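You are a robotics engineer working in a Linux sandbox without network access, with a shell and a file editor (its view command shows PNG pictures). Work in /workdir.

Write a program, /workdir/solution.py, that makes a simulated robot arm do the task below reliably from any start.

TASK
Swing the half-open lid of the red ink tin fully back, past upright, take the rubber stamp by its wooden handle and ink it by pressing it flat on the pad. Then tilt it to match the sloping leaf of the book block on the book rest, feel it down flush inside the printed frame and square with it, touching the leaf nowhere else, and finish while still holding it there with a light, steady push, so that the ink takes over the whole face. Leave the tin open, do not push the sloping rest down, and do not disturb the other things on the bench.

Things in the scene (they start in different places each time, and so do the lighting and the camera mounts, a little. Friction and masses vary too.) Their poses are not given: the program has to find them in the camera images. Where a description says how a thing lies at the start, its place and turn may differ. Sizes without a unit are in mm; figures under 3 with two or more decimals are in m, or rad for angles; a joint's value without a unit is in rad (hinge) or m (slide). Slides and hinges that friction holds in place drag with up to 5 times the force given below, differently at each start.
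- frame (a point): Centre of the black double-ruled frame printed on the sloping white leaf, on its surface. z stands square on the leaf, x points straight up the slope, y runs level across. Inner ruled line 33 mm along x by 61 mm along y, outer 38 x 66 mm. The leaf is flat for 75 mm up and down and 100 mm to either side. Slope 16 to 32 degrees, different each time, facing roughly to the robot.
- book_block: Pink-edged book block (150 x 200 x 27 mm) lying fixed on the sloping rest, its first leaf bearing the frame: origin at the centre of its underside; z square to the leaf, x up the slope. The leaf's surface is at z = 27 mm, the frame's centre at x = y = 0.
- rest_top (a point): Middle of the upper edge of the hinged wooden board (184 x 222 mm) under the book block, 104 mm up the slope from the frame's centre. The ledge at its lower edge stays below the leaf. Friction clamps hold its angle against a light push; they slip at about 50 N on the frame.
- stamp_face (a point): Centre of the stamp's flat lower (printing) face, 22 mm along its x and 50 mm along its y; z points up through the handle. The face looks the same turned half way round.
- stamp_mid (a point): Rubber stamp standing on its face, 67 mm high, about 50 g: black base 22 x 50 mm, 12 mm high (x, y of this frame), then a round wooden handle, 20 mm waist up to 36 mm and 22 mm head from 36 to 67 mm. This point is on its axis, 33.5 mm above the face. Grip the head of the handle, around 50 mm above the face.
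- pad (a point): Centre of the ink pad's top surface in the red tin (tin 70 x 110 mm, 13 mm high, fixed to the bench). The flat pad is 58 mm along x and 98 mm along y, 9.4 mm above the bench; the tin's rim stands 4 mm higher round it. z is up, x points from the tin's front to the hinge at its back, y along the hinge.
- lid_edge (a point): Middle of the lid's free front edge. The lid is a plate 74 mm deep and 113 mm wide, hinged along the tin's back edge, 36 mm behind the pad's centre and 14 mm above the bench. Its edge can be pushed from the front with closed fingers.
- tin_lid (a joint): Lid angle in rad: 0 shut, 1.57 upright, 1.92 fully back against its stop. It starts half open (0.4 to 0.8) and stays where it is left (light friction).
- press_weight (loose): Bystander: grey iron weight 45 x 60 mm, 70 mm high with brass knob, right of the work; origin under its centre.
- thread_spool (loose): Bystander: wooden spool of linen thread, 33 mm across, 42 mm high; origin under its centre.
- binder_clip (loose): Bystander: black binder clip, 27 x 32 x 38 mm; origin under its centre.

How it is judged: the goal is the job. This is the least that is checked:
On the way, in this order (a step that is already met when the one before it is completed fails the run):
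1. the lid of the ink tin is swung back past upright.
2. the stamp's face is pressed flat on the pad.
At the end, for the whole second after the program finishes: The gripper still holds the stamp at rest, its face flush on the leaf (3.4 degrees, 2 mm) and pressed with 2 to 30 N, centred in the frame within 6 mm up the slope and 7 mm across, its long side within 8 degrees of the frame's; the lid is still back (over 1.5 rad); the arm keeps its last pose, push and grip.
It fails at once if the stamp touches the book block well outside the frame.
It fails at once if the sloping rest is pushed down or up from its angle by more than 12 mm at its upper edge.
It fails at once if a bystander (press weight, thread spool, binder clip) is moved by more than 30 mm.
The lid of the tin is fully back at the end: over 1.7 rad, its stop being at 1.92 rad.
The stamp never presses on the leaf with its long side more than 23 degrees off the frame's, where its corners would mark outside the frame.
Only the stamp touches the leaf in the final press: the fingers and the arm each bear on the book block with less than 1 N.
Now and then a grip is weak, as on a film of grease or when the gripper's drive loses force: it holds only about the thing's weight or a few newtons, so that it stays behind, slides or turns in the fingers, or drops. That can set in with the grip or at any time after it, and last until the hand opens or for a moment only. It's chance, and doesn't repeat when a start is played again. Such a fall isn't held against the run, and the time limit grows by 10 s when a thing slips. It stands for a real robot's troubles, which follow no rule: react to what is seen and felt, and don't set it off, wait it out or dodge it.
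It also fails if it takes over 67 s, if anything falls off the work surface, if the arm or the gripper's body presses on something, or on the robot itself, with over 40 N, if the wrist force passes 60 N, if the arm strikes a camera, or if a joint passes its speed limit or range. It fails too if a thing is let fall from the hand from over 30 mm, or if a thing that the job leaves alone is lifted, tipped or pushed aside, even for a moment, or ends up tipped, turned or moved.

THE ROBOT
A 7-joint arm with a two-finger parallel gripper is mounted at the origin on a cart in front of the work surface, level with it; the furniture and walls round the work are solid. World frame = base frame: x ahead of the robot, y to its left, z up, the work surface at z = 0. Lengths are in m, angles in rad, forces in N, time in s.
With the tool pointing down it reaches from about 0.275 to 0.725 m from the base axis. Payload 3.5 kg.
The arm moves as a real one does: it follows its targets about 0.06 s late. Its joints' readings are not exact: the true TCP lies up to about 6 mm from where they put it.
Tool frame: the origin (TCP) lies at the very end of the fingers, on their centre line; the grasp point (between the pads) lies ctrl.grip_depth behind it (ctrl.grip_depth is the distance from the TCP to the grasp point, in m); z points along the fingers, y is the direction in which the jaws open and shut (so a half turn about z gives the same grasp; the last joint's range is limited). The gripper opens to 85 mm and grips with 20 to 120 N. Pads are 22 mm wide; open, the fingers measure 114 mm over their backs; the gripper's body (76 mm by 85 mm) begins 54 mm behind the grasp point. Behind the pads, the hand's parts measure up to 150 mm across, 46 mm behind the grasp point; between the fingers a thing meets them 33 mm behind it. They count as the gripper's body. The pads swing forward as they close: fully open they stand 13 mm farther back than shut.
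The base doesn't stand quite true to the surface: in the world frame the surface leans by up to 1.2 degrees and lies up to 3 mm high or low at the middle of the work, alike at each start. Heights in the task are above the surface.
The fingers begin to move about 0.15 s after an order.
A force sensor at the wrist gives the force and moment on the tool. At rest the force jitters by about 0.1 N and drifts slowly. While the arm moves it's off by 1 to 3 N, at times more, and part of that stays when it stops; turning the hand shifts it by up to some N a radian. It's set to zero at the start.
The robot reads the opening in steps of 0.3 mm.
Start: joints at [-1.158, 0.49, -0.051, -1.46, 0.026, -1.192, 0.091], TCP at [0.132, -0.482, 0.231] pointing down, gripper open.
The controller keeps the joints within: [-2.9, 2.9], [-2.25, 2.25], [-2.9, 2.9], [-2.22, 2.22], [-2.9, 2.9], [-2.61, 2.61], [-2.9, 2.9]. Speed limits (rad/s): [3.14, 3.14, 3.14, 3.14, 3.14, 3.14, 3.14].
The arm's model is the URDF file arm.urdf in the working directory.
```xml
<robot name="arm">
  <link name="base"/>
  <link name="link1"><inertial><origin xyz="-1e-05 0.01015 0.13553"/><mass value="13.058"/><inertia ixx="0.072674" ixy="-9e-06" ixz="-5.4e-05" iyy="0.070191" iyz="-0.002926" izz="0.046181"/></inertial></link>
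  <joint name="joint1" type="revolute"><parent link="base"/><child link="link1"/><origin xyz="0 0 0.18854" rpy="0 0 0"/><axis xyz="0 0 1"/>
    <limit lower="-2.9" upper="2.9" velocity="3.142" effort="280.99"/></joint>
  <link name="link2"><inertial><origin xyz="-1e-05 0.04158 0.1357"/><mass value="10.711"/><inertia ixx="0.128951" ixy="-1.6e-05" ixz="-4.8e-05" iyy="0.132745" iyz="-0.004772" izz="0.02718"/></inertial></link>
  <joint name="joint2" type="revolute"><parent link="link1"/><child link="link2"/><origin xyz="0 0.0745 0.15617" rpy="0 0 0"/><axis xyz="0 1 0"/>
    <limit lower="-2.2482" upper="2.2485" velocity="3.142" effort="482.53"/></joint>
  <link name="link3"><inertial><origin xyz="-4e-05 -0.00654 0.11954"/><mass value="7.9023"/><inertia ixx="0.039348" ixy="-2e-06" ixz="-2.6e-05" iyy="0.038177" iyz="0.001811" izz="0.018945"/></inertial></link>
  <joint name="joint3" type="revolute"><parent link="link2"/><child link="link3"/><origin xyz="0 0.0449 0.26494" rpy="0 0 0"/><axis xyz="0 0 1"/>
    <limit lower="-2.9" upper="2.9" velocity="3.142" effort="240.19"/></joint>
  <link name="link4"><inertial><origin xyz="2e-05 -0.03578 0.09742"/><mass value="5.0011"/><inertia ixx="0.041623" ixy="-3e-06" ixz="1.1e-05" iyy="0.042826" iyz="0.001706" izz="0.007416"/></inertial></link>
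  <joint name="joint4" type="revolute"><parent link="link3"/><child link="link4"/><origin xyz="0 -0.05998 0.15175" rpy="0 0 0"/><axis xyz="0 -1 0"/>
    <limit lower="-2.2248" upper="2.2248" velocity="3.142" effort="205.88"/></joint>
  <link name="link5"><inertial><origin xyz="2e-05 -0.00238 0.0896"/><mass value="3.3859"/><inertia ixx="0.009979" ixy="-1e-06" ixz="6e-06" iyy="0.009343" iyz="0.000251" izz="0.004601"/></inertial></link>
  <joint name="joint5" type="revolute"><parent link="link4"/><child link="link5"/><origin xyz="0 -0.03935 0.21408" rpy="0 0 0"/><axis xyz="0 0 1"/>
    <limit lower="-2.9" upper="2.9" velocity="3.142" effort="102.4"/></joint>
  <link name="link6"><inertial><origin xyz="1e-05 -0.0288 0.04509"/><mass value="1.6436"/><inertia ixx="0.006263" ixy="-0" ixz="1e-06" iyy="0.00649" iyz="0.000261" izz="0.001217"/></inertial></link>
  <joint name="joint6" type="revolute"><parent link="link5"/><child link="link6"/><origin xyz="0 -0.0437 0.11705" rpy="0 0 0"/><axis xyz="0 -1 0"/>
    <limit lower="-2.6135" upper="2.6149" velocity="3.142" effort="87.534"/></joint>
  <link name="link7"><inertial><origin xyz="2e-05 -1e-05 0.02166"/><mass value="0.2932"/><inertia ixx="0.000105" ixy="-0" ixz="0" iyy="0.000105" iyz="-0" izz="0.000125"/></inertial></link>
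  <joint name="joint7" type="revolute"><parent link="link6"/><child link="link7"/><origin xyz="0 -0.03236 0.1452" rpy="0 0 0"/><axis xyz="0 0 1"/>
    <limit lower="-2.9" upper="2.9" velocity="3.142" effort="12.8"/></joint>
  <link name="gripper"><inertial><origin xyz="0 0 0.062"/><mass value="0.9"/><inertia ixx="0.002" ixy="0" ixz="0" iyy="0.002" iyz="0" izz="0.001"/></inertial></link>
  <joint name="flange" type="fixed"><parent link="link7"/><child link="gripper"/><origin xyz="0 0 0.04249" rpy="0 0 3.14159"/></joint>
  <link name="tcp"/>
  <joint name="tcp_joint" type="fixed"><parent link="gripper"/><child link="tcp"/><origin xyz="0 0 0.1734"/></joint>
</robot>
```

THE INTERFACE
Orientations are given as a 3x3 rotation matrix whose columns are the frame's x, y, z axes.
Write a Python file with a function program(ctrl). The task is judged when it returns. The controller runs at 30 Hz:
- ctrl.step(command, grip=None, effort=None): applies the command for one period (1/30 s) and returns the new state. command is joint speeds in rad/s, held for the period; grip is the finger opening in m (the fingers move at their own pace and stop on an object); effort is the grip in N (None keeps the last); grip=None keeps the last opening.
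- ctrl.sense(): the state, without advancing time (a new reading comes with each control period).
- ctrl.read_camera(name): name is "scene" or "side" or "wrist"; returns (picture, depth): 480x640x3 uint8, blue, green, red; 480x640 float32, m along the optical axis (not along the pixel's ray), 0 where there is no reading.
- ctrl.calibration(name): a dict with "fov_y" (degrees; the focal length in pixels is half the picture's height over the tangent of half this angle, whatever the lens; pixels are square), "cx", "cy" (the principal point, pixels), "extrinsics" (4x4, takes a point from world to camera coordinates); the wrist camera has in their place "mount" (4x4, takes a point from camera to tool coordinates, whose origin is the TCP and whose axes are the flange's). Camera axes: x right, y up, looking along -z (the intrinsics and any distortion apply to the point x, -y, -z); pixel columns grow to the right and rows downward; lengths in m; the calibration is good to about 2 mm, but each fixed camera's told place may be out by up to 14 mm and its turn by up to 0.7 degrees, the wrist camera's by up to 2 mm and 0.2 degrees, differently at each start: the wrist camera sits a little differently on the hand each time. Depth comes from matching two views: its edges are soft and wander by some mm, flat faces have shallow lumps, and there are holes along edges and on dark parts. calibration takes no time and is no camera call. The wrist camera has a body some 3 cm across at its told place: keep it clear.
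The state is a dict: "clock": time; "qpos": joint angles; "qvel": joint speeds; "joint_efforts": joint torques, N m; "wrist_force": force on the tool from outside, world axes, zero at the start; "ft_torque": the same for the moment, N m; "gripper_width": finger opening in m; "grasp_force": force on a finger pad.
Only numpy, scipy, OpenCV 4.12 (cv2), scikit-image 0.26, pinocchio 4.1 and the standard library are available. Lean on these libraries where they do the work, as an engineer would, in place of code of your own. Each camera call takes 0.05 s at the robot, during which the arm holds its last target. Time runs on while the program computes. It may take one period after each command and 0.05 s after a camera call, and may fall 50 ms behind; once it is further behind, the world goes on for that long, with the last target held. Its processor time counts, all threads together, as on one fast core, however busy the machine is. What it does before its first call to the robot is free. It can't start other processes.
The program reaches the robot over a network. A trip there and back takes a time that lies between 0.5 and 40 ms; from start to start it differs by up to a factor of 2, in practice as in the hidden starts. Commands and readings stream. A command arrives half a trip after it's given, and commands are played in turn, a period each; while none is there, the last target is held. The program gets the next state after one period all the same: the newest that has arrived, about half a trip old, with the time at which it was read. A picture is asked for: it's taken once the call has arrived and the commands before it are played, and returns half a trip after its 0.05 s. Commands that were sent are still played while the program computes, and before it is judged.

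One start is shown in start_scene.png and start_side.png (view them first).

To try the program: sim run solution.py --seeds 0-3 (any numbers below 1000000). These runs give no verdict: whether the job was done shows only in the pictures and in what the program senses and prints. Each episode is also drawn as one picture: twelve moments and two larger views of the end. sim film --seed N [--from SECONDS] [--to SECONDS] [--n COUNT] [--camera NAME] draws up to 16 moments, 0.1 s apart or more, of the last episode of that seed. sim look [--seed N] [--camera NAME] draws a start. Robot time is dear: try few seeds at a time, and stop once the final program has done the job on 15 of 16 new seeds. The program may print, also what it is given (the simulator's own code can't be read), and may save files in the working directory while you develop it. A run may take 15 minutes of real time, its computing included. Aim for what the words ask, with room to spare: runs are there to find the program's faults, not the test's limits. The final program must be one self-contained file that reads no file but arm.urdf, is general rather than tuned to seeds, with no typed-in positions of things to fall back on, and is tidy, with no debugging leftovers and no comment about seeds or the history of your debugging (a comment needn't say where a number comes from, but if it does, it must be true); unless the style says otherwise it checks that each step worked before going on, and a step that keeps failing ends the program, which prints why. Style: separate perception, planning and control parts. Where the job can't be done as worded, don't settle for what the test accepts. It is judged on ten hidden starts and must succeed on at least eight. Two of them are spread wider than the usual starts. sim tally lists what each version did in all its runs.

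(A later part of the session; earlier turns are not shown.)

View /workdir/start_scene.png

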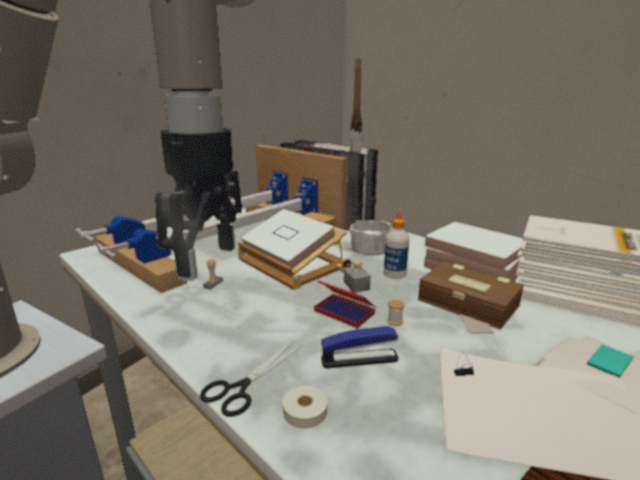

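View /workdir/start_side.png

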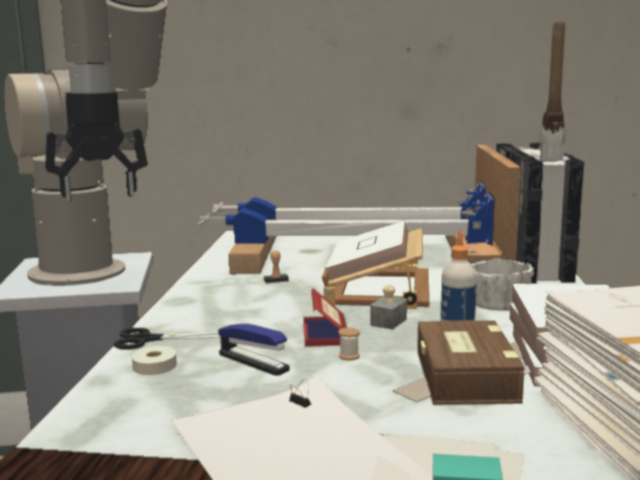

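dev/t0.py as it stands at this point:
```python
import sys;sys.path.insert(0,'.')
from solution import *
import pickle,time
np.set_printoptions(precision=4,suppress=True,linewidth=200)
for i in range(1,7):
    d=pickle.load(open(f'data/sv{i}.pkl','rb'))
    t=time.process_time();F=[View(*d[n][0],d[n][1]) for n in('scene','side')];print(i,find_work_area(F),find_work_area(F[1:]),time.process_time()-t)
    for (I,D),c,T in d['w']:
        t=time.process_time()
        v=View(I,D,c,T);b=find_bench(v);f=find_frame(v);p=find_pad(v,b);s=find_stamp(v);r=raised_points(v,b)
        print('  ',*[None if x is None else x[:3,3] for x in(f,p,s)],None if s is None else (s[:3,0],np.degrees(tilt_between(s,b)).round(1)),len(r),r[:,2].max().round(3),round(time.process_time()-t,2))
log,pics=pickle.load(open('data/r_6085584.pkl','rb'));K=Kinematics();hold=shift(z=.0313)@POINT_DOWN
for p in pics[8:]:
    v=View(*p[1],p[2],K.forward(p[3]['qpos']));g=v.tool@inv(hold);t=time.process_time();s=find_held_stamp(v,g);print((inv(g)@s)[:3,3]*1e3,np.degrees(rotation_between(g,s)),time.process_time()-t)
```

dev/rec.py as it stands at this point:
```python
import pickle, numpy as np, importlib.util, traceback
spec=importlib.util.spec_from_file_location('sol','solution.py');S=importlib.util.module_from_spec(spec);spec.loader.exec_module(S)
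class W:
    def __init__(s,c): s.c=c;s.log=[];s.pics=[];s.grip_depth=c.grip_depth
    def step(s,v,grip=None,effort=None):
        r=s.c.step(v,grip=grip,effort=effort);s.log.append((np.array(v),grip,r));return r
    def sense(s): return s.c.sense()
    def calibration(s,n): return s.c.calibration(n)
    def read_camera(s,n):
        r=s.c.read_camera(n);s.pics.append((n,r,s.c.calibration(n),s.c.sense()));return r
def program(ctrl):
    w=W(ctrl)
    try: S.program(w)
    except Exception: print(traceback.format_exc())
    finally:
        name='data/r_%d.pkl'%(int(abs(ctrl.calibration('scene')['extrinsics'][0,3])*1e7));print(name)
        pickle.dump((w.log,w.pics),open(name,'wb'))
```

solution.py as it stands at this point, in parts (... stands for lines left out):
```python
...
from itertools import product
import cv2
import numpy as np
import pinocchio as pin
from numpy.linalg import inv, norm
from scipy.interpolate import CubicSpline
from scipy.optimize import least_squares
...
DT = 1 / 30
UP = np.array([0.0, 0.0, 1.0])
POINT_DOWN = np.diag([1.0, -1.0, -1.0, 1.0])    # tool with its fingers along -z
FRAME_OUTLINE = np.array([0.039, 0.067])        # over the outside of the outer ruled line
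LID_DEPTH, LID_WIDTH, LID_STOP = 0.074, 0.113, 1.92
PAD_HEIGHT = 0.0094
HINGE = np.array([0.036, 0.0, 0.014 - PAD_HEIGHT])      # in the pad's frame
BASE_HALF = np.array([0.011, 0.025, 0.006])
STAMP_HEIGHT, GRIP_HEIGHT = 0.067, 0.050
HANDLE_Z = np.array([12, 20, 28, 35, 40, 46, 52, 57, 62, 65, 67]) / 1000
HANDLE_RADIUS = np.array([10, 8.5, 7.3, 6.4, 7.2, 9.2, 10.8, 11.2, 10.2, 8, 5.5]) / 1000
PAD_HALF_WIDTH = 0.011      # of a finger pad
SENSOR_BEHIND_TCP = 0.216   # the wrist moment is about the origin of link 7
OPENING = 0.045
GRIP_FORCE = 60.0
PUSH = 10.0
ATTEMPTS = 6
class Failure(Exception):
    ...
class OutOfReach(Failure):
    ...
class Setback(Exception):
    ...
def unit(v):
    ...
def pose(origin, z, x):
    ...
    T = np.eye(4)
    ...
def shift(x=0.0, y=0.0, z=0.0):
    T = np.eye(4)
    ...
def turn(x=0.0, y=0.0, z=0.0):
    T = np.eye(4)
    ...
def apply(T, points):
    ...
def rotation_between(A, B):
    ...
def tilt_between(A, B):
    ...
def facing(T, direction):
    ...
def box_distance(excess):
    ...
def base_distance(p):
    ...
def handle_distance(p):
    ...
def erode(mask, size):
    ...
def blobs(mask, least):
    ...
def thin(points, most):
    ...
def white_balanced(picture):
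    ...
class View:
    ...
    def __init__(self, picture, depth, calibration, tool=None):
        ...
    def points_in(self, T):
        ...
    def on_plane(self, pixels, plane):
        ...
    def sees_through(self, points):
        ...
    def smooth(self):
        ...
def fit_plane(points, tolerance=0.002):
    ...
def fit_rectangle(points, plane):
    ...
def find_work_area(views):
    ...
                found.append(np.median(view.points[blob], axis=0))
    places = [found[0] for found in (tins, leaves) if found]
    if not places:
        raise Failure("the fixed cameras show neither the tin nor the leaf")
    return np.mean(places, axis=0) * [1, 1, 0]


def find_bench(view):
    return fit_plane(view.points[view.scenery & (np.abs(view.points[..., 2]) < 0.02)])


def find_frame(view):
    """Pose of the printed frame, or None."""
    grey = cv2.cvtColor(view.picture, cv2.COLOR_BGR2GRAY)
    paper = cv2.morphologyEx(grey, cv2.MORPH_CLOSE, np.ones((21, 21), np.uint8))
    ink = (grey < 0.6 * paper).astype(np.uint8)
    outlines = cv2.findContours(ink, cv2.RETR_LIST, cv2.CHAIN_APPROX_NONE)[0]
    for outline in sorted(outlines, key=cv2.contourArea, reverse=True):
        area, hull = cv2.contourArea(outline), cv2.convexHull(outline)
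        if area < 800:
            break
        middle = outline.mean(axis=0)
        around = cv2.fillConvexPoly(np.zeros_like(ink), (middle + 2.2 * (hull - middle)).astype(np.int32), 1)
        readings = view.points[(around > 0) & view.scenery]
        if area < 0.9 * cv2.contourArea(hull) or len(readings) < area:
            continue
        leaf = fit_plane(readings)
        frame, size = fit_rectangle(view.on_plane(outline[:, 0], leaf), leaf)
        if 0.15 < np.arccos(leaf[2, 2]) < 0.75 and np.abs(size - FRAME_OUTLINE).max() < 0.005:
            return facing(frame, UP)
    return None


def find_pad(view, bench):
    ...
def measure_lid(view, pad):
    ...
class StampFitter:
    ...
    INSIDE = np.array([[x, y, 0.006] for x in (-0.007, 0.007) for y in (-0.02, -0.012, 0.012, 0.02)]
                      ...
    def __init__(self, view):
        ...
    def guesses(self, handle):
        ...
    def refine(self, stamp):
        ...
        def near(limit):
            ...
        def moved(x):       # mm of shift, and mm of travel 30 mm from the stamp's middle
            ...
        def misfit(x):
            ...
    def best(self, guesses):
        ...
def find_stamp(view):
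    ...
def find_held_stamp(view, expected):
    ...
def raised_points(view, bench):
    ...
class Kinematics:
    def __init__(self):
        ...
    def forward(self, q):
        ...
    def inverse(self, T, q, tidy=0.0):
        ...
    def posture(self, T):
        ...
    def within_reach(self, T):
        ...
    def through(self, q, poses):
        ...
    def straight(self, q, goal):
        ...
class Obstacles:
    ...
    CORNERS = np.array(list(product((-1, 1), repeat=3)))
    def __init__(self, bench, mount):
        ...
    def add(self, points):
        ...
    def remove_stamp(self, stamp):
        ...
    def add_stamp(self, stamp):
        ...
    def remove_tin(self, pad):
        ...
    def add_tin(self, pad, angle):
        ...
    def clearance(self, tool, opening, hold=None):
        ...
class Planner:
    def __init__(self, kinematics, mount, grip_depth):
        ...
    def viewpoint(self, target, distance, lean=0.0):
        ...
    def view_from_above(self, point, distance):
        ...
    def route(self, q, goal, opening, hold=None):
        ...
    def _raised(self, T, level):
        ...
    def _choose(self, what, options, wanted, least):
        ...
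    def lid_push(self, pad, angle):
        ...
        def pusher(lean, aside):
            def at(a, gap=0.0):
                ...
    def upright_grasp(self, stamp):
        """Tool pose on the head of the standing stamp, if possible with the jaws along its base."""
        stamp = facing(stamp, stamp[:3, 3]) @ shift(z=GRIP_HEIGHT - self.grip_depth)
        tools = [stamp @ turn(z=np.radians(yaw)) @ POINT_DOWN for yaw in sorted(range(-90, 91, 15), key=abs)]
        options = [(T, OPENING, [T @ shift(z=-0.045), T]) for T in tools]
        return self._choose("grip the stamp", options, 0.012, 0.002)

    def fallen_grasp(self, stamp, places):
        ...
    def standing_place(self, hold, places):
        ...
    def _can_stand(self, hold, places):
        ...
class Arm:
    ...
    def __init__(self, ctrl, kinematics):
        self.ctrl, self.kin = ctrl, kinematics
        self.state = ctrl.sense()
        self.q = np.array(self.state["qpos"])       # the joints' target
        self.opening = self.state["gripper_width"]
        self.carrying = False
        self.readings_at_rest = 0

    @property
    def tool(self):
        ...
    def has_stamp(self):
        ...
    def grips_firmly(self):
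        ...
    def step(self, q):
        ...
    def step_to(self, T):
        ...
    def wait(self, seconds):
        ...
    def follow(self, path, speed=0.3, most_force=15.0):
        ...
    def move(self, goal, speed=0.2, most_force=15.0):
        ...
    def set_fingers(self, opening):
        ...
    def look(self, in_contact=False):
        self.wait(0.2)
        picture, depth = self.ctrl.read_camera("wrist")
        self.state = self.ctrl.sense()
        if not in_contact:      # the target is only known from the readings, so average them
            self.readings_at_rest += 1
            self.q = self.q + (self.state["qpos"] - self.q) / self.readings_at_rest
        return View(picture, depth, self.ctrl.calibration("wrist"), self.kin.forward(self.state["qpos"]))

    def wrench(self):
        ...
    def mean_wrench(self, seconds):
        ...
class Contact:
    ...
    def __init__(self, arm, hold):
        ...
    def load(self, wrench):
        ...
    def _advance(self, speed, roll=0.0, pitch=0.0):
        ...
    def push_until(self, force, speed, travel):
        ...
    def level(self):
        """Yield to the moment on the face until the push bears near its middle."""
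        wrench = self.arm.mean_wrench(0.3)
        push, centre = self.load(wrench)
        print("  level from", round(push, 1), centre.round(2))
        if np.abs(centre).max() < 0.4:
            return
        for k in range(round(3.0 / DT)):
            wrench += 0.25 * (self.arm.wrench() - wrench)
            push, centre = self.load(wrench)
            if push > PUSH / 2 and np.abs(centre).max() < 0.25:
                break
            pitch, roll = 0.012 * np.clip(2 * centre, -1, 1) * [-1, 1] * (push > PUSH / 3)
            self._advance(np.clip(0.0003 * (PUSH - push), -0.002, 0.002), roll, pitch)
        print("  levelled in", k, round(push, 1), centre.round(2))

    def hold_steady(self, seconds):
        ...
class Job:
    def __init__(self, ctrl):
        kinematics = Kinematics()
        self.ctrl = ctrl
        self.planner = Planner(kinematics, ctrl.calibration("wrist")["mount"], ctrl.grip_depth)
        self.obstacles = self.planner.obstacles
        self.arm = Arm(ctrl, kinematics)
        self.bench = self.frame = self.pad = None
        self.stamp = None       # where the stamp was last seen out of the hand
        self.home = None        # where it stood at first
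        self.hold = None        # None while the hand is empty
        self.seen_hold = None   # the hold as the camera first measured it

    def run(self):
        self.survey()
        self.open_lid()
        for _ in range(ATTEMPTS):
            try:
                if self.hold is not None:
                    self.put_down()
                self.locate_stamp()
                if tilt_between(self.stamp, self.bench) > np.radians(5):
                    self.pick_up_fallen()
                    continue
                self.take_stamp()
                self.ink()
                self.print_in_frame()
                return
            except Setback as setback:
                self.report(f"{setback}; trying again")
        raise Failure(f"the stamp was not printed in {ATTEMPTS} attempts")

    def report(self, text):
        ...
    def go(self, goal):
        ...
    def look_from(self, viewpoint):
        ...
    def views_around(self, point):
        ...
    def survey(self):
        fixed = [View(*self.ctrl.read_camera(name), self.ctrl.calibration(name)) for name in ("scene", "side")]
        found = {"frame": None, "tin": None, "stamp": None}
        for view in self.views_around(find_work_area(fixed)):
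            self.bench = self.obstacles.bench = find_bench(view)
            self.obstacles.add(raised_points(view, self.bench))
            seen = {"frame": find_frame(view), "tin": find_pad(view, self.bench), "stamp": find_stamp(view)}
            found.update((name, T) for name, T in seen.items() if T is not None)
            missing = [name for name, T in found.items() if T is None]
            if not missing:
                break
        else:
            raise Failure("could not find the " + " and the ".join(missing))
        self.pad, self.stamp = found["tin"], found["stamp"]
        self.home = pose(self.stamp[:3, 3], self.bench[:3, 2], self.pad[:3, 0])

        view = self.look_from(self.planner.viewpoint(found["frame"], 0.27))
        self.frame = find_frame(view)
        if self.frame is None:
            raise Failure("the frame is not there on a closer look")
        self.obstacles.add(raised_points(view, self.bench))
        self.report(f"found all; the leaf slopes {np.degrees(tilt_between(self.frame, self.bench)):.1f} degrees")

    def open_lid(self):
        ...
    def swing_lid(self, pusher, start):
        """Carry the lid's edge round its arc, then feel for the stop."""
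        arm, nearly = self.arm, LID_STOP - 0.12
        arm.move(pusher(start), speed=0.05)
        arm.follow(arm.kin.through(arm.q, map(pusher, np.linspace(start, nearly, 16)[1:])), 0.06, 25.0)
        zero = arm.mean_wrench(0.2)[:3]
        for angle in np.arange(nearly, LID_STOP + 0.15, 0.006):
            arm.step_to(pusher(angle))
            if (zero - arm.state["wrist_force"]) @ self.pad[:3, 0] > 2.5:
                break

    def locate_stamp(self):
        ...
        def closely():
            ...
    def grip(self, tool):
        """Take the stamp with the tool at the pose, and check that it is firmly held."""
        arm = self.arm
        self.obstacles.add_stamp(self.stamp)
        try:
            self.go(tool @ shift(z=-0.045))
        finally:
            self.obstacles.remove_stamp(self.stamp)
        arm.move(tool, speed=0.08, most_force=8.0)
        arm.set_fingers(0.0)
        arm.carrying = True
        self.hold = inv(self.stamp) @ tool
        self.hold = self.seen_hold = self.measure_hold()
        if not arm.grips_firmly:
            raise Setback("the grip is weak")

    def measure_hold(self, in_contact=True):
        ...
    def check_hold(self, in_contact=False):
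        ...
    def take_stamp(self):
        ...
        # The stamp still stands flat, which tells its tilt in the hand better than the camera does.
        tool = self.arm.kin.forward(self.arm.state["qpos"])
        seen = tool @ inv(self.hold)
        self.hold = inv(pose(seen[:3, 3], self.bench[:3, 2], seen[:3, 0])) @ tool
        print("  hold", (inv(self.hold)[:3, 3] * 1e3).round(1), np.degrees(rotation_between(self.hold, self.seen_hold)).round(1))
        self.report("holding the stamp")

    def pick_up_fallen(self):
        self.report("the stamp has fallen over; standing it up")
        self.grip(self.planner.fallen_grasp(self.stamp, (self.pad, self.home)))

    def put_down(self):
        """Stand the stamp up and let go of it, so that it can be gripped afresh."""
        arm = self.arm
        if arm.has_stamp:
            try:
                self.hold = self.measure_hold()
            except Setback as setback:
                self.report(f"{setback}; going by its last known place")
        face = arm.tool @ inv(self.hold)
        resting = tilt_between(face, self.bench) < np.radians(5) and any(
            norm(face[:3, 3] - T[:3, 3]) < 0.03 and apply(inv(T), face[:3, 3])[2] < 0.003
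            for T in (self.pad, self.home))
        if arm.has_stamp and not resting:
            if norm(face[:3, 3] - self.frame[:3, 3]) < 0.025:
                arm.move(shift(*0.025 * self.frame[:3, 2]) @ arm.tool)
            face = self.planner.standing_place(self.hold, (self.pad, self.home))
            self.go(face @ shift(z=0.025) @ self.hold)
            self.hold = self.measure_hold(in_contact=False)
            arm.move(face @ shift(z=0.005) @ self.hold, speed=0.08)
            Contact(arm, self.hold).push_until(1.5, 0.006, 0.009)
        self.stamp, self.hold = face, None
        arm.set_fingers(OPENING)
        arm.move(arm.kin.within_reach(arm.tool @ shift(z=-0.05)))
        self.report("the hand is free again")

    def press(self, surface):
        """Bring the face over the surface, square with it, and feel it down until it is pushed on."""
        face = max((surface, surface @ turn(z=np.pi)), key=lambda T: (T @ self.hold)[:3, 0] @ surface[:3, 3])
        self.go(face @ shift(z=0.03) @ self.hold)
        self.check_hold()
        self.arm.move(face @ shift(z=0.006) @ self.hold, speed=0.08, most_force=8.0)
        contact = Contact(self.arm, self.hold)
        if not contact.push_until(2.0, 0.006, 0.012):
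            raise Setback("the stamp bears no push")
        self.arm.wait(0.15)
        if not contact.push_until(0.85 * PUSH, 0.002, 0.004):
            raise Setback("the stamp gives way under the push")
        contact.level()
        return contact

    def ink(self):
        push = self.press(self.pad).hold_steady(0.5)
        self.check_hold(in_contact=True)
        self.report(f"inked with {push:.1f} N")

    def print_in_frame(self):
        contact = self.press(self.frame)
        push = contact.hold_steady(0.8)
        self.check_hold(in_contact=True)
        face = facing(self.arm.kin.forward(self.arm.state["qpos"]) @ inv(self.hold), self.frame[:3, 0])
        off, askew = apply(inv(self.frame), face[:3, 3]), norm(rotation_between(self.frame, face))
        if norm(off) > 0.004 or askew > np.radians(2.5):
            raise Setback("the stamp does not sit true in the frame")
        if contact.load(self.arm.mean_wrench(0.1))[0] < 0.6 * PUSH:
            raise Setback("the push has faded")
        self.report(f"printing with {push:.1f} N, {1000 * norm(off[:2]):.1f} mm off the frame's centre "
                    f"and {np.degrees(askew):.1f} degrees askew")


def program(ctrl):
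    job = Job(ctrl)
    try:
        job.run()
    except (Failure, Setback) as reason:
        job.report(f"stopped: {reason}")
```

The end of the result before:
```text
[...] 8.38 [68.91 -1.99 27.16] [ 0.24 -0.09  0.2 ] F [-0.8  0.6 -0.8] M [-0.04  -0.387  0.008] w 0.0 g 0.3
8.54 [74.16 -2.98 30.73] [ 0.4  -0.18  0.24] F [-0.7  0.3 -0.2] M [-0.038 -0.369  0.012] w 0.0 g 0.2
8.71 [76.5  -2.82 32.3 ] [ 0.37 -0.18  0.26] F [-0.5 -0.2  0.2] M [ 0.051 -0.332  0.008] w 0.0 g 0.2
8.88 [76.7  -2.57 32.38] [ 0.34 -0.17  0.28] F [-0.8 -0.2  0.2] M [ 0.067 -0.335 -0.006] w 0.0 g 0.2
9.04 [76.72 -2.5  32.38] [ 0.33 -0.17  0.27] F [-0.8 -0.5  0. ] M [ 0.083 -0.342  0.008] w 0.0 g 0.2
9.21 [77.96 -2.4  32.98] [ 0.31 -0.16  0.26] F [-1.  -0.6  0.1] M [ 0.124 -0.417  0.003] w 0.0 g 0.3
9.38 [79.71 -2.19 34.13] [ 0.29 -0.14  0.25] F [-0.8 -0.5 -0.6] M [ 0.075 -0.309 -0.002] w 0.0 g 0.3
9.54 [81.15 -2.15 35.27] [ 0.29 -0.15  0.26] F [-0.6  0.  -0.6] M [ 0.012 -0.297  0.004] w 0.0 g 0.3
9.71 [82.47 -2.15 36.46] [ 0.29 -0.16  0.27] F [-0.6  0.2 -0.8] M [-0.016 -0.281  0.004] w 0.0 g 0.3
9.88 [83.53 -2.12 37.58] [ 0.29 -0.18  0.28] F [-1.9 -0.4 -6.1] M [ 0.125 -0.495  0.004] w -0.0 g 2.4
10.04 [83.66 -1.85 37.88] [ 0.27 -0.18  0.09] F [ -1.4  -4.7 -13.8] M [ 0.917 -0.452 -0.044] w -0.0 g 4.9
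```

```bash
cd /workdir; python3 - <<'E'
s=open('solution.py').read()
def rep(a,b):
    global s
    assert s.count(a)==1,(s.count(a),a);s=s.replace(a,b)
rep("""        readings = view.points[(around > 0) & view.scenery]
        if area < 0.9 * cv2.contourArea(hull) or len(readings) < area:
            continue
        leaf = fit_plane(readings)
""","""        paper = (around > 0) & view.scenery & view.pale
        if area < 0.9 * cv2.contourArea(hull) or paper.sum() < 0.6 * around.sum():
            continue        # not a closed shape on white paper: the lid's label is ruled too
        leaf = fit_plane(view.points[paper])
""")
rep("""    paper = cv2.morphologyEx(grey, cv2.MORPH_CLOSE, np.ones((21, 21), np.uint8))
    ink = (grey < 0.6 * paper).astype(np.uint8)""","""    ground = cv2.morphologyEx(grey, cv2.MORPH_CLOSE, np.ones((21, 21), np.uint8))
    ink = (grey < 0.6 * ground).astype(np.uint8)""")
rep("""def find_bench(view):""","""def jaw_centre(view):
    \"\"\"Where along the tool's y the camera sees the middle of the open jaws.\"\"\"
    x, y, z = cv2.split(view.points_in(view.tool))
    pads = view.valid & view.smooth() & (np.abs(x - PAD_HALF_WIDTH) < 0.004) & (np.abs(z + 0.025) < 0.009)
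    left, right = y[pads & (y > 0)], y[pads & (y < 0)]
    return (np.median(left) + np.median(right)) / 2 if min(len(left), len(right)) > 50 else 0.0


def find_bench(view):""")
rep("""        self.readings_at_rest = 0
""","""        self.readings_at_rest = 0
        self.calibration = dict(ctrl.calibration("wrist"))
""")
rep("""        return View(picture, depth, self.ctrl.calibration("wrist"), self.kin.forward(self.state["qpos"]))
""","""        return View(picture, depth, self.calibration, self.kin.forward(self.state["qpos"]))

    def centre_camera(self, view):
        \"\"\"Take out the sideways error of the camera's mount, so that the jaws shut evenly on a thing.\"\"\"
        error = np.clip(jaw_centre(view), -0.003, 0.003)
        self.calibration["mount"] = shift(y=-error) @ self.calibration["mount"]
""")
rep("""            raise Failure("could not find the " + " and the ".join(missing))
""","""            raise Failure("could not find the " + " and the ".join(missing))
        self.arm.centre_camera(view)
""")
rep("""        for k in range(round(3.0 / DT)):""","""        self._advance(-0.0005 / DT)     # the arm lags behind its target, and catches up once it stirs
        for k in range(round(2.5 / DT)):""")
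rep("0.012 * np.clip(2 * centre","0.015 * np.clip(2 * centre")
rep("arm, nearly = self.arm, LID_STOP - 0.12","arm, nearly = self.arm, LID_STOP - 0.08")
rep("""LID_STOP + 0.15, 0.006):""","""LID_STOP + 0.15, 0.005):""")
rep("""@ self.pad[:3, 0] > 2.5:
                break
""","""@ self.pad[:3, 0] > 2.0:
                break
        arm.step_to(pusher(angle - 0.025))
""")
a=s.index("        arm.move(tool, speed=0.08, most_force=8.0)");b=s.index("    def pick_up_fallen")
s=s[:a]+'''        stamp = StampFitter(arm.look()).best([self.stamp])
        if stamp is None:
            raise Setback("the stamp is not seen below the fingers")
        correction = apply(stamp, GRIP_HEIGHT * UP) - apply(self.stamp, GRIP_HEIGHT * UP)
        self.stamp, tool = stamp, shift(*correction) @ tool
        arm.move(tool, speed=0.07, most_force=8.0)
        arm.wait(0.2)
        arm.set_fingers(0.0)
        arm.carrying = True
        self.hold = inv(stamp) @ tool
        self.track_stamp(in_contact=True)
        self.first_hold = self.hold
        self.check_grip()
        print("  hold", (inv(self.hold)[:3, 3] * 1e3).round(1), np.degrees(rotation_between(self.hold, inv(stamp) @ tool)).round(1), correction.round(4))
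        self.report("holding the stamp")

    def track_stamp(self, in_contact):
        """Measure how the stamp sits in the fingers, and return the pose of its face."""
        view = self.arm.look(in_contact)
        stamp = find_held_stamp(view, view.tool @ inv(self.hold)) if self.arm.has_stamp else None
        if stamp is None:
            raise Setback("the stamp is not seen between the fingers")
        self.hold = inv(stamp) @ view.tool
        return stamp

    def check_grip(self):
        """Make sure that the grip is firm and that the stamp sits as it did when it was gripped."""
        head = GRIP_HEIGHT * UP
        slid = norm(apply(self.first_hold @ inv(self.hold), head) - head)
        turned = np.degrees(norm(rotation_between(self.first_hold, self.hold)))
        print("  hold change", round(slid * 1e3, 1), np.degrees(rotation_between(self.first_hold, self.hold)).round(1))
        if slid > 0.003 or turned > 5:
            raise Setback(f"the stamp slipped by {1000 * slid:.0f} mm and {turned:.0f} degrees")
        if not self.arm.grips_firmly:
            raise Setback("the grip is weak")

'''+s[b:]
a=s.index("    def pick_up_fallen");b=s.index("    def put_down")
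s=s[:a]+s[b:]
rep("""                    self.pick_up_fallen()
                    continue
                self.take_stamp()
""","""                    self.report("the stamp has fallen over; standing it up")
                    self.grip(self.planner.fallen_grasp(self.stamp, (self.pad, self.home)))
                    continue
                self.grip(self.planner.upright_grasp(self.stamp))
""")
rep("""        stamp = facing(stamp, stamp[:3, 3]) @ shift(z=GRIP_HEIGHT - self.grip_depth)
        tools = [stamp @ turn""","""        head = pose(apply(stamp, GRIP_HEIGHT * UP), self.obstacles.bench[:3, 2], stamp[:3, 0])
        tips = facing(head, head[:3, 3]) @ shift(z=-self.grip_depth)
        tools = [tips @ turn""")
rep("self.seen_hold = None   # the hold as the camera first measured it","self.first_hold = None  # the hold just after gripping")
rep("                self.hold = self.measure_hold()\n","                self.track_stamp(in_contact=True)\n")
rep("            self.hold = self.measure_hold(in_contact=False)\n","            self.track_stamp(in_contact=False)\n")
rep("""        self.check_hold()
""","""        self.track_stamp(in_contact=False)
        self.check_grip()
""")
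a=s.index("    def ink(self)");b=s.index("def program")
s=s[:a]+'''    def ink(self):
        push = self.press(self.pad).hold_steady(0.4)
        face = self.track_stamp(in_contact=True)
        self.check_grip()
        if tilt_between(face, self.pad) > np.radians(2.5) or apply(inv(self.pad), face[:3, 3])[2] > 0.003:
            raise Setback("the stamp does not lie flat on the pad")
        self.report(f"inked with {push:.1f} N")

    def print_in_frame(self):
        contact = self.press(self.frame)
        contact.hold_steady(0.7)
        face = facing(self.track_stamp(in_contact=True), self.frame[:3, 0])
        off, tilt = norm(apply(inv(self.frame), face[:3, 3])[:2]), np.degrees(tilt_between(self.frame, face))
        skew = np.degrees(abs(rotation_between(self.frame, face)[2]))
        if off > 0.0045 or tilt > 2.5 or skew > 5:
            raise Setback("the stamp does not sit true in the frame")
        push = contact.load(self.arm.mean_wrench(0.1))[0]
        if push < 0.6 * PUSH or not self.arm.grips_firmly:
            raise Setback("the push or the grip has faded")
        self.report(f"printing with {push:.1f} N: {1000 * off:.1f} mm off the frame's centre, "
                    f"{tilt:.1f} degrees off flush, {skew:.1f} degrees off square")


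'''+s[b:]
open('solution.py','w').write(s)
E
python3 dev/t0.py | cut -c1-90 | head -12; rm data/r_[56]0[67]* data/r_59*; sim run dev/rec.py --seeds 4-8
```

```text
1 [ 0.49   -0.3432  0.    ] [ 0.507  -0.3584  0.    ] 0.06820100699999987
   [ 0.5783 -0.2196  0.093 ] [ 0.4099 -0.4372  0.0085] [ 0.383  -0.3119 -0.0019] (array([ 
   [ 0.5782 -0.2192  0.0943] None None None 28098 0.122 0.09
   None [ 0.4084 -0.4352  0.0088] [ 0.3828 -0.3094 -0.0015] (array([ 0.928 ,  0.3723, -0.0
   None None [ 0.3842 -0.3099 -0.0012] (array([ 0.9679,  0.2513, -0.0047]), np.float64(0.6
2 [ 0.4255 -0.3058  0.    ] [ 0.4611 -0.3246  0.    ] 0.06899309699999989
   [ 0.5643 -0.2662  0.0921] [ 0.3055 -0.3187  0.0115] [ 0.4051 -0.3525  0.0006] (array([ 
   [ 0.5642 -0.2656  0.0929] None None None 26802 0.117 0.03
   None [ 0.3043 -0.3176  0.0112] [ 0.4042 -0.3502  0.0004] (array([ 0.6758, -0.737 , -0.0
   None [ 0.3049 -0.3169  0.0114] [ 0.4056 -0.351   0.0008] (array([ 0.6671, -0.7448, -0.0
3 [ 0.502  -0.2348  0.    ] [ 0.5935 -0.2972  0.    ] 0.06372274499999997
   [ 0.6047 -0.2403  0.0968] [ 0.4361 -0.2134  0.0061] [ 0.513  -0.4888 -0.0024] (array([ 
seed 4: ran (31.32 s, 0.98 s of it while the program computed)
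  peaks (forces smoothed over 0.04 s; joint_speed as a share of its limit): {'wrist_N': 19.84, 'joint_speed': 0.54}
  printed:
      4.0 s  found all; the leaf slopes 25.9 degrees
     11.6 s  the lid stands at 1.95 rad
      hold change 0.0 [ 0. -0. -0.]
      hold [-0.  -1.2 31.9] [ 0.8 -0.  -0. ] [ 0.0003  0.0023 -0.0008]
     17.0 s  holding the stamp
      hold change 0.0 [-0.  -0.  -0.3]
      level from 9.5 [ 0.06 -0.75]
      levelled in 17 17.3 [ 0.25 -0.24]
      steady 13.7 13.5 [ 0.04 -0.07]
      hold change 0.2 [-0.6  0.  -0.5]
     24.1 s  inked with 13.5 N
      hold change 0.2 [-0.3  0.  -0.5]
      level from 9.8 [0.05 0.3 ]
      steady 9.8 9.8 [-0.06  0.31]
     30.0 s  printing with 9.7 N: 0.4 mm off the frame's centre, 0.4 degrees off flush, 0.3 degrees off square
    data/r_6064553.pkl
seed 5: ran (39.83 s, 1.39 s of it while the program computed)
  peaks (forces smoothed over 0.04 s; joint_speed as a share of its limit): {'wrist_N': 9.08, 'joint_speed': 0.53}
  printed:
      3.7 s  found all; the leaf slopes 17.0 degrees
     11.2 s  the lid stands at 1.94 rad
      hold change 0.0 [-0.  0. -0.]
      hold [-0.1 -1.3 32.1] [ 1.   0.4 -0.3] [ 0.0011  0.0021 -0.0008]
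     16.2 s  holding the stamp
      hold change 1.8 [-6.4  0.6 -9.7]
     18.9 s  the stamp slipped by 2 mm and 12 degrees; trying again
     23.2 s  the hand is free again
      hold change 0.0 [-0. -0.  0.]
      hold [-0.1 -0.6 31.8] [ 0.1  0.2 -0.5] [ 0.0006  0.0015 -0.0001]
     27.8 s  holding the stamp
      hold change 0.2 [-1.  -0.1 -0.3]
      level from 8.7 [ 0.04 -0.33]
      steady 8.7 8.6 [ 0.19 -0.22]
      hold change 0.2 [-1.2 -0.   0.4]
     32.4 s  inked with 8.6 N
      hold change 0.1 [-1.2  0.   0. ]
      level from 8.4 [0.38 0.24]
      steady 8.8 8.8 [0.51 0.28]
     38.5 s  printing with 8.9 N: 0.3 mm off the frame's centre, 0.1 degrees off flush, 0.2 degrees off square
    data/r_5983804.pkl
seed 6: ran (35.37 s, 0.89 s of it while the program computed)
  peaks (forces smoothed over 0.04 s; joint_speed as a share of its limit): {'wrist_N': 22.83, 'joint_speed': 0.6}
  printed:
      4.2 s  found all; the leaf slopes 31.9 degrees
     12.0 s  the lid stands at 1.94 rad
      hold change 0.0 [ 0. -0. -0.]
      hold [ 0.2  0.5 31.4] [-0.3 -0.2  0. ] [-0.0008 -0.0006  0.0004]
     17.6 s  holding the stamp
      hold change 0.2 [ 0.8 -0.1  0.3]
      level from 8.5 [-1.1   0.62]
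      levelled in 74 17.0 [-0.19  0.57]
      steady 12.6 12.7 [0.1  0.51]
      hold change 0.3 [0.5 0.2 0.2]
     26.4 s  inked with 12.7 N
      hold change 0.2 [0.7 0.1 0.2]
      level from 14.8 [-0.53  0.22]
      levelled in 33 5.8 [-0.06  0.1 ]
      steady 14.0 14.0 [-0.06  0.23]
     34.0 s  printing with 14.0 N: 0.4 mm off the frame's centre, 0.3 degrees off flush, 0.0 degrees off square
    data/r_5932890.pkl
seed 7: ran (33.77 s, 0.96 s of it while the program computed)
  peaks (forces smoothed over 0.04 s; joint_speed as a share of its limit): {'wrist_N': 22.04, 'joint_speed': 0.56}
  printed:
      3.9 s  found all; the leaf slopes 21.0 degrees
     11.8 s  the lid stands at 1.94 rad
      hold change 0.0 [-0.  0. -0.]
      hold [-0.2  0.2 31.4] [0.1 0.  0.3] [0.0004 0.0001 0.0005]
     16.7 s  holding the stamp
      hold change 0.2 [ 1.3 -0.2  0.2]
      level from 10.9 [ 0.76 -0.47]
      levelled in 24 13.9 [ 0.24 -0.16]
      steady 11.6 11.6 [-0.16  0.09]
      hold change 0.2 [ 0.8 -0.1 -0. ]
     24.0 s  inked with 11.6 N
      hold change 0.1 [1.1 0.2 0.1]
      level from 10.0 [ 0.65 -0.37]
      levelled in 58 9.8 [ 0.22 -0.03]
      steady 9.6 9.4 [0.01 0.01]
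     32.4 s  printing with 9.5 N: 0.2 mm off the frame's centre, 0.5 degrees off flush, 0.0 degrees off square
    data/r_6119721.pkl
seed 8: ran (33.32 s, 0.88 s of it while the program computed)
  peaks (forces smoothed over 0.04 s; joint_speed as a share of its limit): {'wrist_N': 19.37, 'joint_speed': 0.6}
  printed:
      4.0 s  found all; the leaf slopes 30.1 degrees
     11.7 s  the lid stands at 1.95 rad
      hold change 0.0 [-0. -0. -0.]
      hold [-0.1  1.1 32.2] [-0.8  0.   0.3] [-0.001   0.0007  0.0002]
     17.2 s  holding the stamp
      hold change 0.2 [0.5 0.2 0.1]
      level from 9.5 [-0.75  0.02]
      levelled in 21 11.4 [-0.09 -0.15]
      steady 7.8 7.8 [0.76 0.03]
      hold change 0.1 [ 0.5  0.2 -0.1]
     24.6 s  inked with 7.8 N
      hold change 0.1 [ 0.3  0.4 -0. ]
      level from 13.7 [-0.73 -0.14]
      levelled in 41 10.2 [-0.17  0.1 ]
      steady 9.7 9.8 [0.01 0.07]
     32.0 s  printing with 9.7 N: 0.4 mm off the frame's centre, 0.4 degrees off flush, 0.4 degrees off square
    data/r_6225561.pkl
seed 4 drawn, picture: /workdir/pics/film_16_4.png
seed 5 drawn, picture: /workdir/pics/film_16_5.png
seed 6 drawn, picture: /workdir/pics/film_16_6.png
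seed 7 drawn, picture: /workdir/pics/film_16_7.png
seed 8 drawn, picture: /workdir/pics/film_16_8.png
5 run
```

View /workdir/pics/film_16_5.png

```bash
cd /workdir; python3 dev/ev.py $(ls data/r_* | grep -v 6085584); cat > dev/drop.py <<'E'
import pickle, json, numpy as np, importlib.util, traceback
spec=importlib.util.spec_from_file_location('sol','solution.py');S=importlib.util.module_from_spec(spec);spec.loader.exec_module(S)
MODE=json.load(open('dev/mode.json'))
class W:
    def __init__(s,c): s.c=c;s.log=[];s.pics=[];s.grip_depth=c.grip_depth;s.t=None;s.now=0
    def step(s,v,grip=None,effort=None):
        if s.t is not None and s.t<=s.now<s.t+MODE['len'] and grip==0: grip=MODE['width']
        r=s.c.step(v,grip=grip,effort=effort);s.now=r['clock'];s.log.append((np.array(v),grip,r));return r
    def sense(s): return s.c.sense()
    def calibration(s,n): return s.c.calibration(n)
    def read_camera(s,n):
        r=s.c.read_camera(n);s.pics.append((n,r,s.c.calibration(n),s.c.sense()));return r
def program(ctrl):
    w=W(ctrl);rep=S.Job.report
    def report(self,text):
        rep(self,text)
        if w.t is None and text.startswith(MODE['after']): w.t=w.now+MODE['delay']
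    S.Job.report=report
    try: S.program(w)
    except Exception: print(traceback.format_exc())
    finally:
        name='data/d_%d.pkl'%(int(abs(ctrl.calibration('scene')['extrinsics'][0,3])*1e7));print(name)
        pickle.dump((w.log,w.pics),open(name,'wb'))
E
echo '{"after":"holding","delay":1.0,"len":0.35,"width":0.035}' > dev/mode.json; sim run dev/drop.py --seeds 9-11 | grep -v "^      [hls][a-z]"
```

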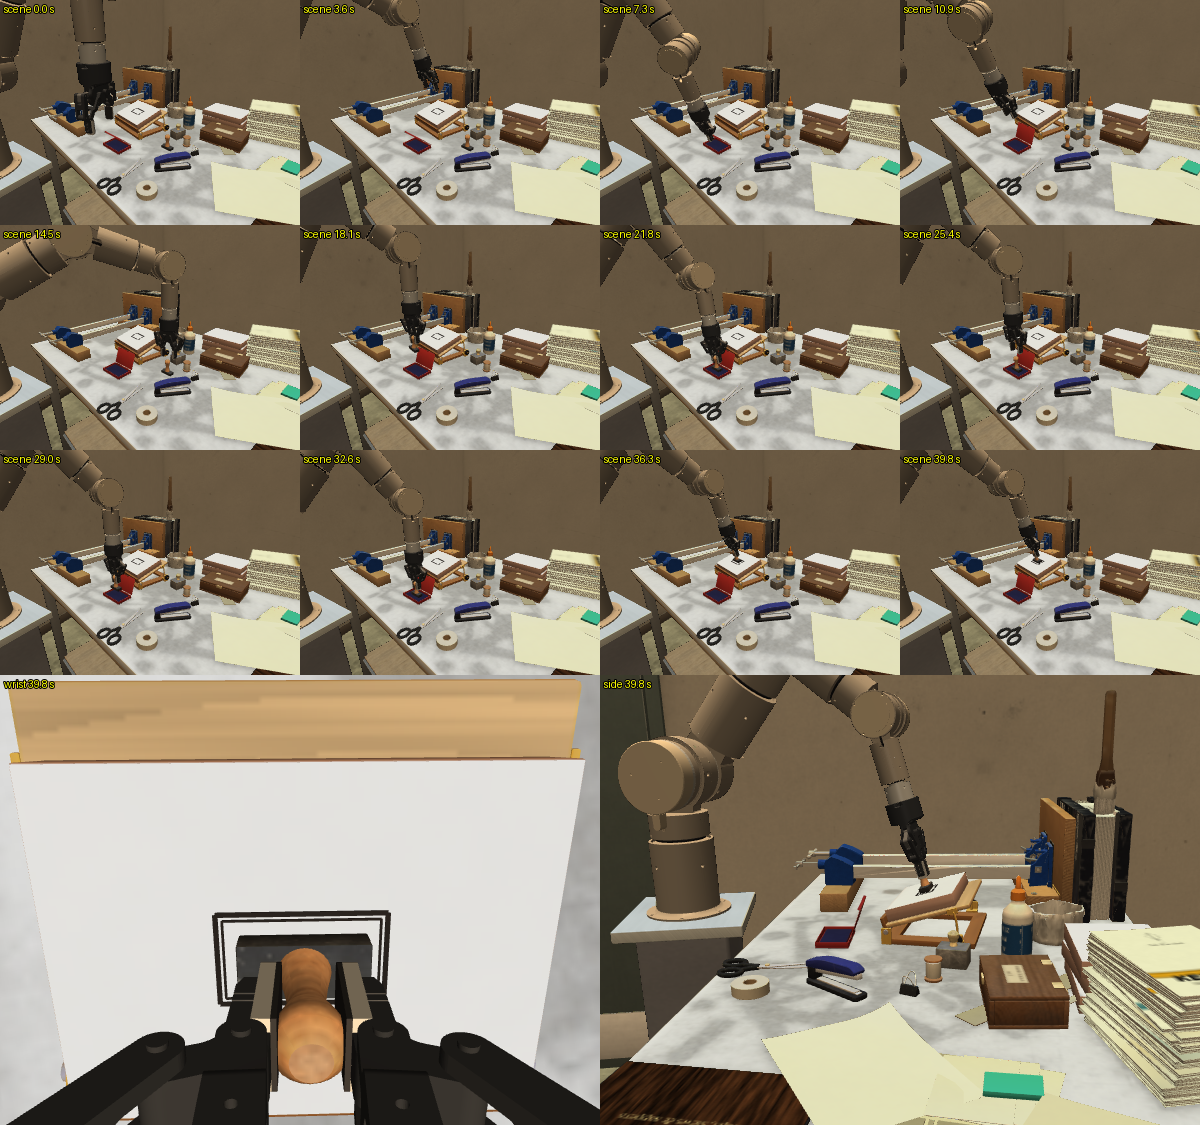

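```text
5932890.pkl T 34.0 off mm [ 0.1  0.3 -0.5] rot [ 0.1 -0.3  0.2] frame shift [ 0.2 -0.1  0.3] ['24N@25.2', '16N@31.3', '12N@10.2'] end 14.0
5983804.pkl T 38.5 off mm [-0.1 -0.5 -0.6] rot [0.1 0.1 0.2] frame shift [0.  0.4 0.2] ['11N@9.4', '9N@38.2', '9N@31.3'] end 8.6
6064553.pkl T 30.0 off mm [-0.2 -0.1 -0.4] rot [0.1 0.3 0.3] frame shift [0.5 0.4 0.4] ['20N@23.1', '10N@9.8', '10N@28.4'] end 9.4
6119721.pkl T 32.4 off mm [ 0.  -0.3 -0.6] rot [-0.  -0.5  0.2] frame shift [0.2 0.2 0.3] ['23N@22.6', '19N@29.9', '10N@10.1'] end 9.2
6225561.pkl T 32.0 off mm [ 0.5 -0.3 -0.6] rot [ 0.2 -0.4  0.6] frame shift [-0.1  0.4  0.2] ['20N@29.5', '19N@23.4', '14N@9.9'] end 9.2
seed 9: ran (44.28 s, 1.7 s of it while the program computed)
  peaks (forces smoothed over 0.04 s; joint_speed as a share of its limit): {'wrist_N': 18.01, 'joint_speed': 0.55}
  printed:
      4.1 s  found all; the leaf slopes 27.6 degrees
     12.1 s  the lid stands at 1.95 rad
     16.7 s  holding the stamp
     18.5 s  the stamp is not seen between the fingers; trying again
     24.6 s  the hand is free again
     29.5 s  holding the stamp
     34.8 s  inked with 14.1 N
     42.9 s  printing with 8.8 N: 0.5 mm off the frame's centre, 0.2 degrees off flush, 0.0 degrees off square
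    data/d_5989953.pkl
seed 10: ran (40.15 s, 1.33 s of it while the program computed)
  peaks (forces smoothed over 0.04 s; joint_speed as a share of its limit): {'wrist_N': 19.67, 'joint_speed': 0.58}
  printed:
      4.6 s  found all; the leaf slopes 24.3 degrees
     12.3 s  the lid stands at 1.95 rad
     17.9 s  holding the stamp
     19.8 s  the stamp left the fingers; trying again
     20.9 s  the hand is free again
     26.6 s  holding the stamp
     32.7 s  inked with 9.7 N
     38.8 s  printing with 12.9 N: 0.4 mm off the frame's centre, 1.5 degrees off flush, 0.4 degrees off square
    data/d_6101577.pkl
seed 11: ran (26.38 s, 0.87 s of it while the program computed)
  peaks (forces smoothed over 0.04 s; joint_speed as a share of its limit): {'wrist_N': 13.1, 'joint_speed': 0.58}
  printed:
      3.8 s  found all; the leaf slopes 18.5 degrees
     12.1 s  the lid stands at 1.93 rad
     17.9 s  holding the stamp
     19.8 s  the stamp left the fingers; trying again
     21.0 s  the hand is free again
     24.9 s  the stamp has fallen over; standing it up
     24.9 s  stopped: there is no room or reach to grip the fallen stamp
    data/d_5886683.pkl
seed 9 drawn, picture: /workdir/pics/film_19_9.png
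seed 10 drawn, picture: /workdir/pics/film_19_10.png
seed 11 drawn, picture: /workdir/pics/film_19_11.png
3 run
```

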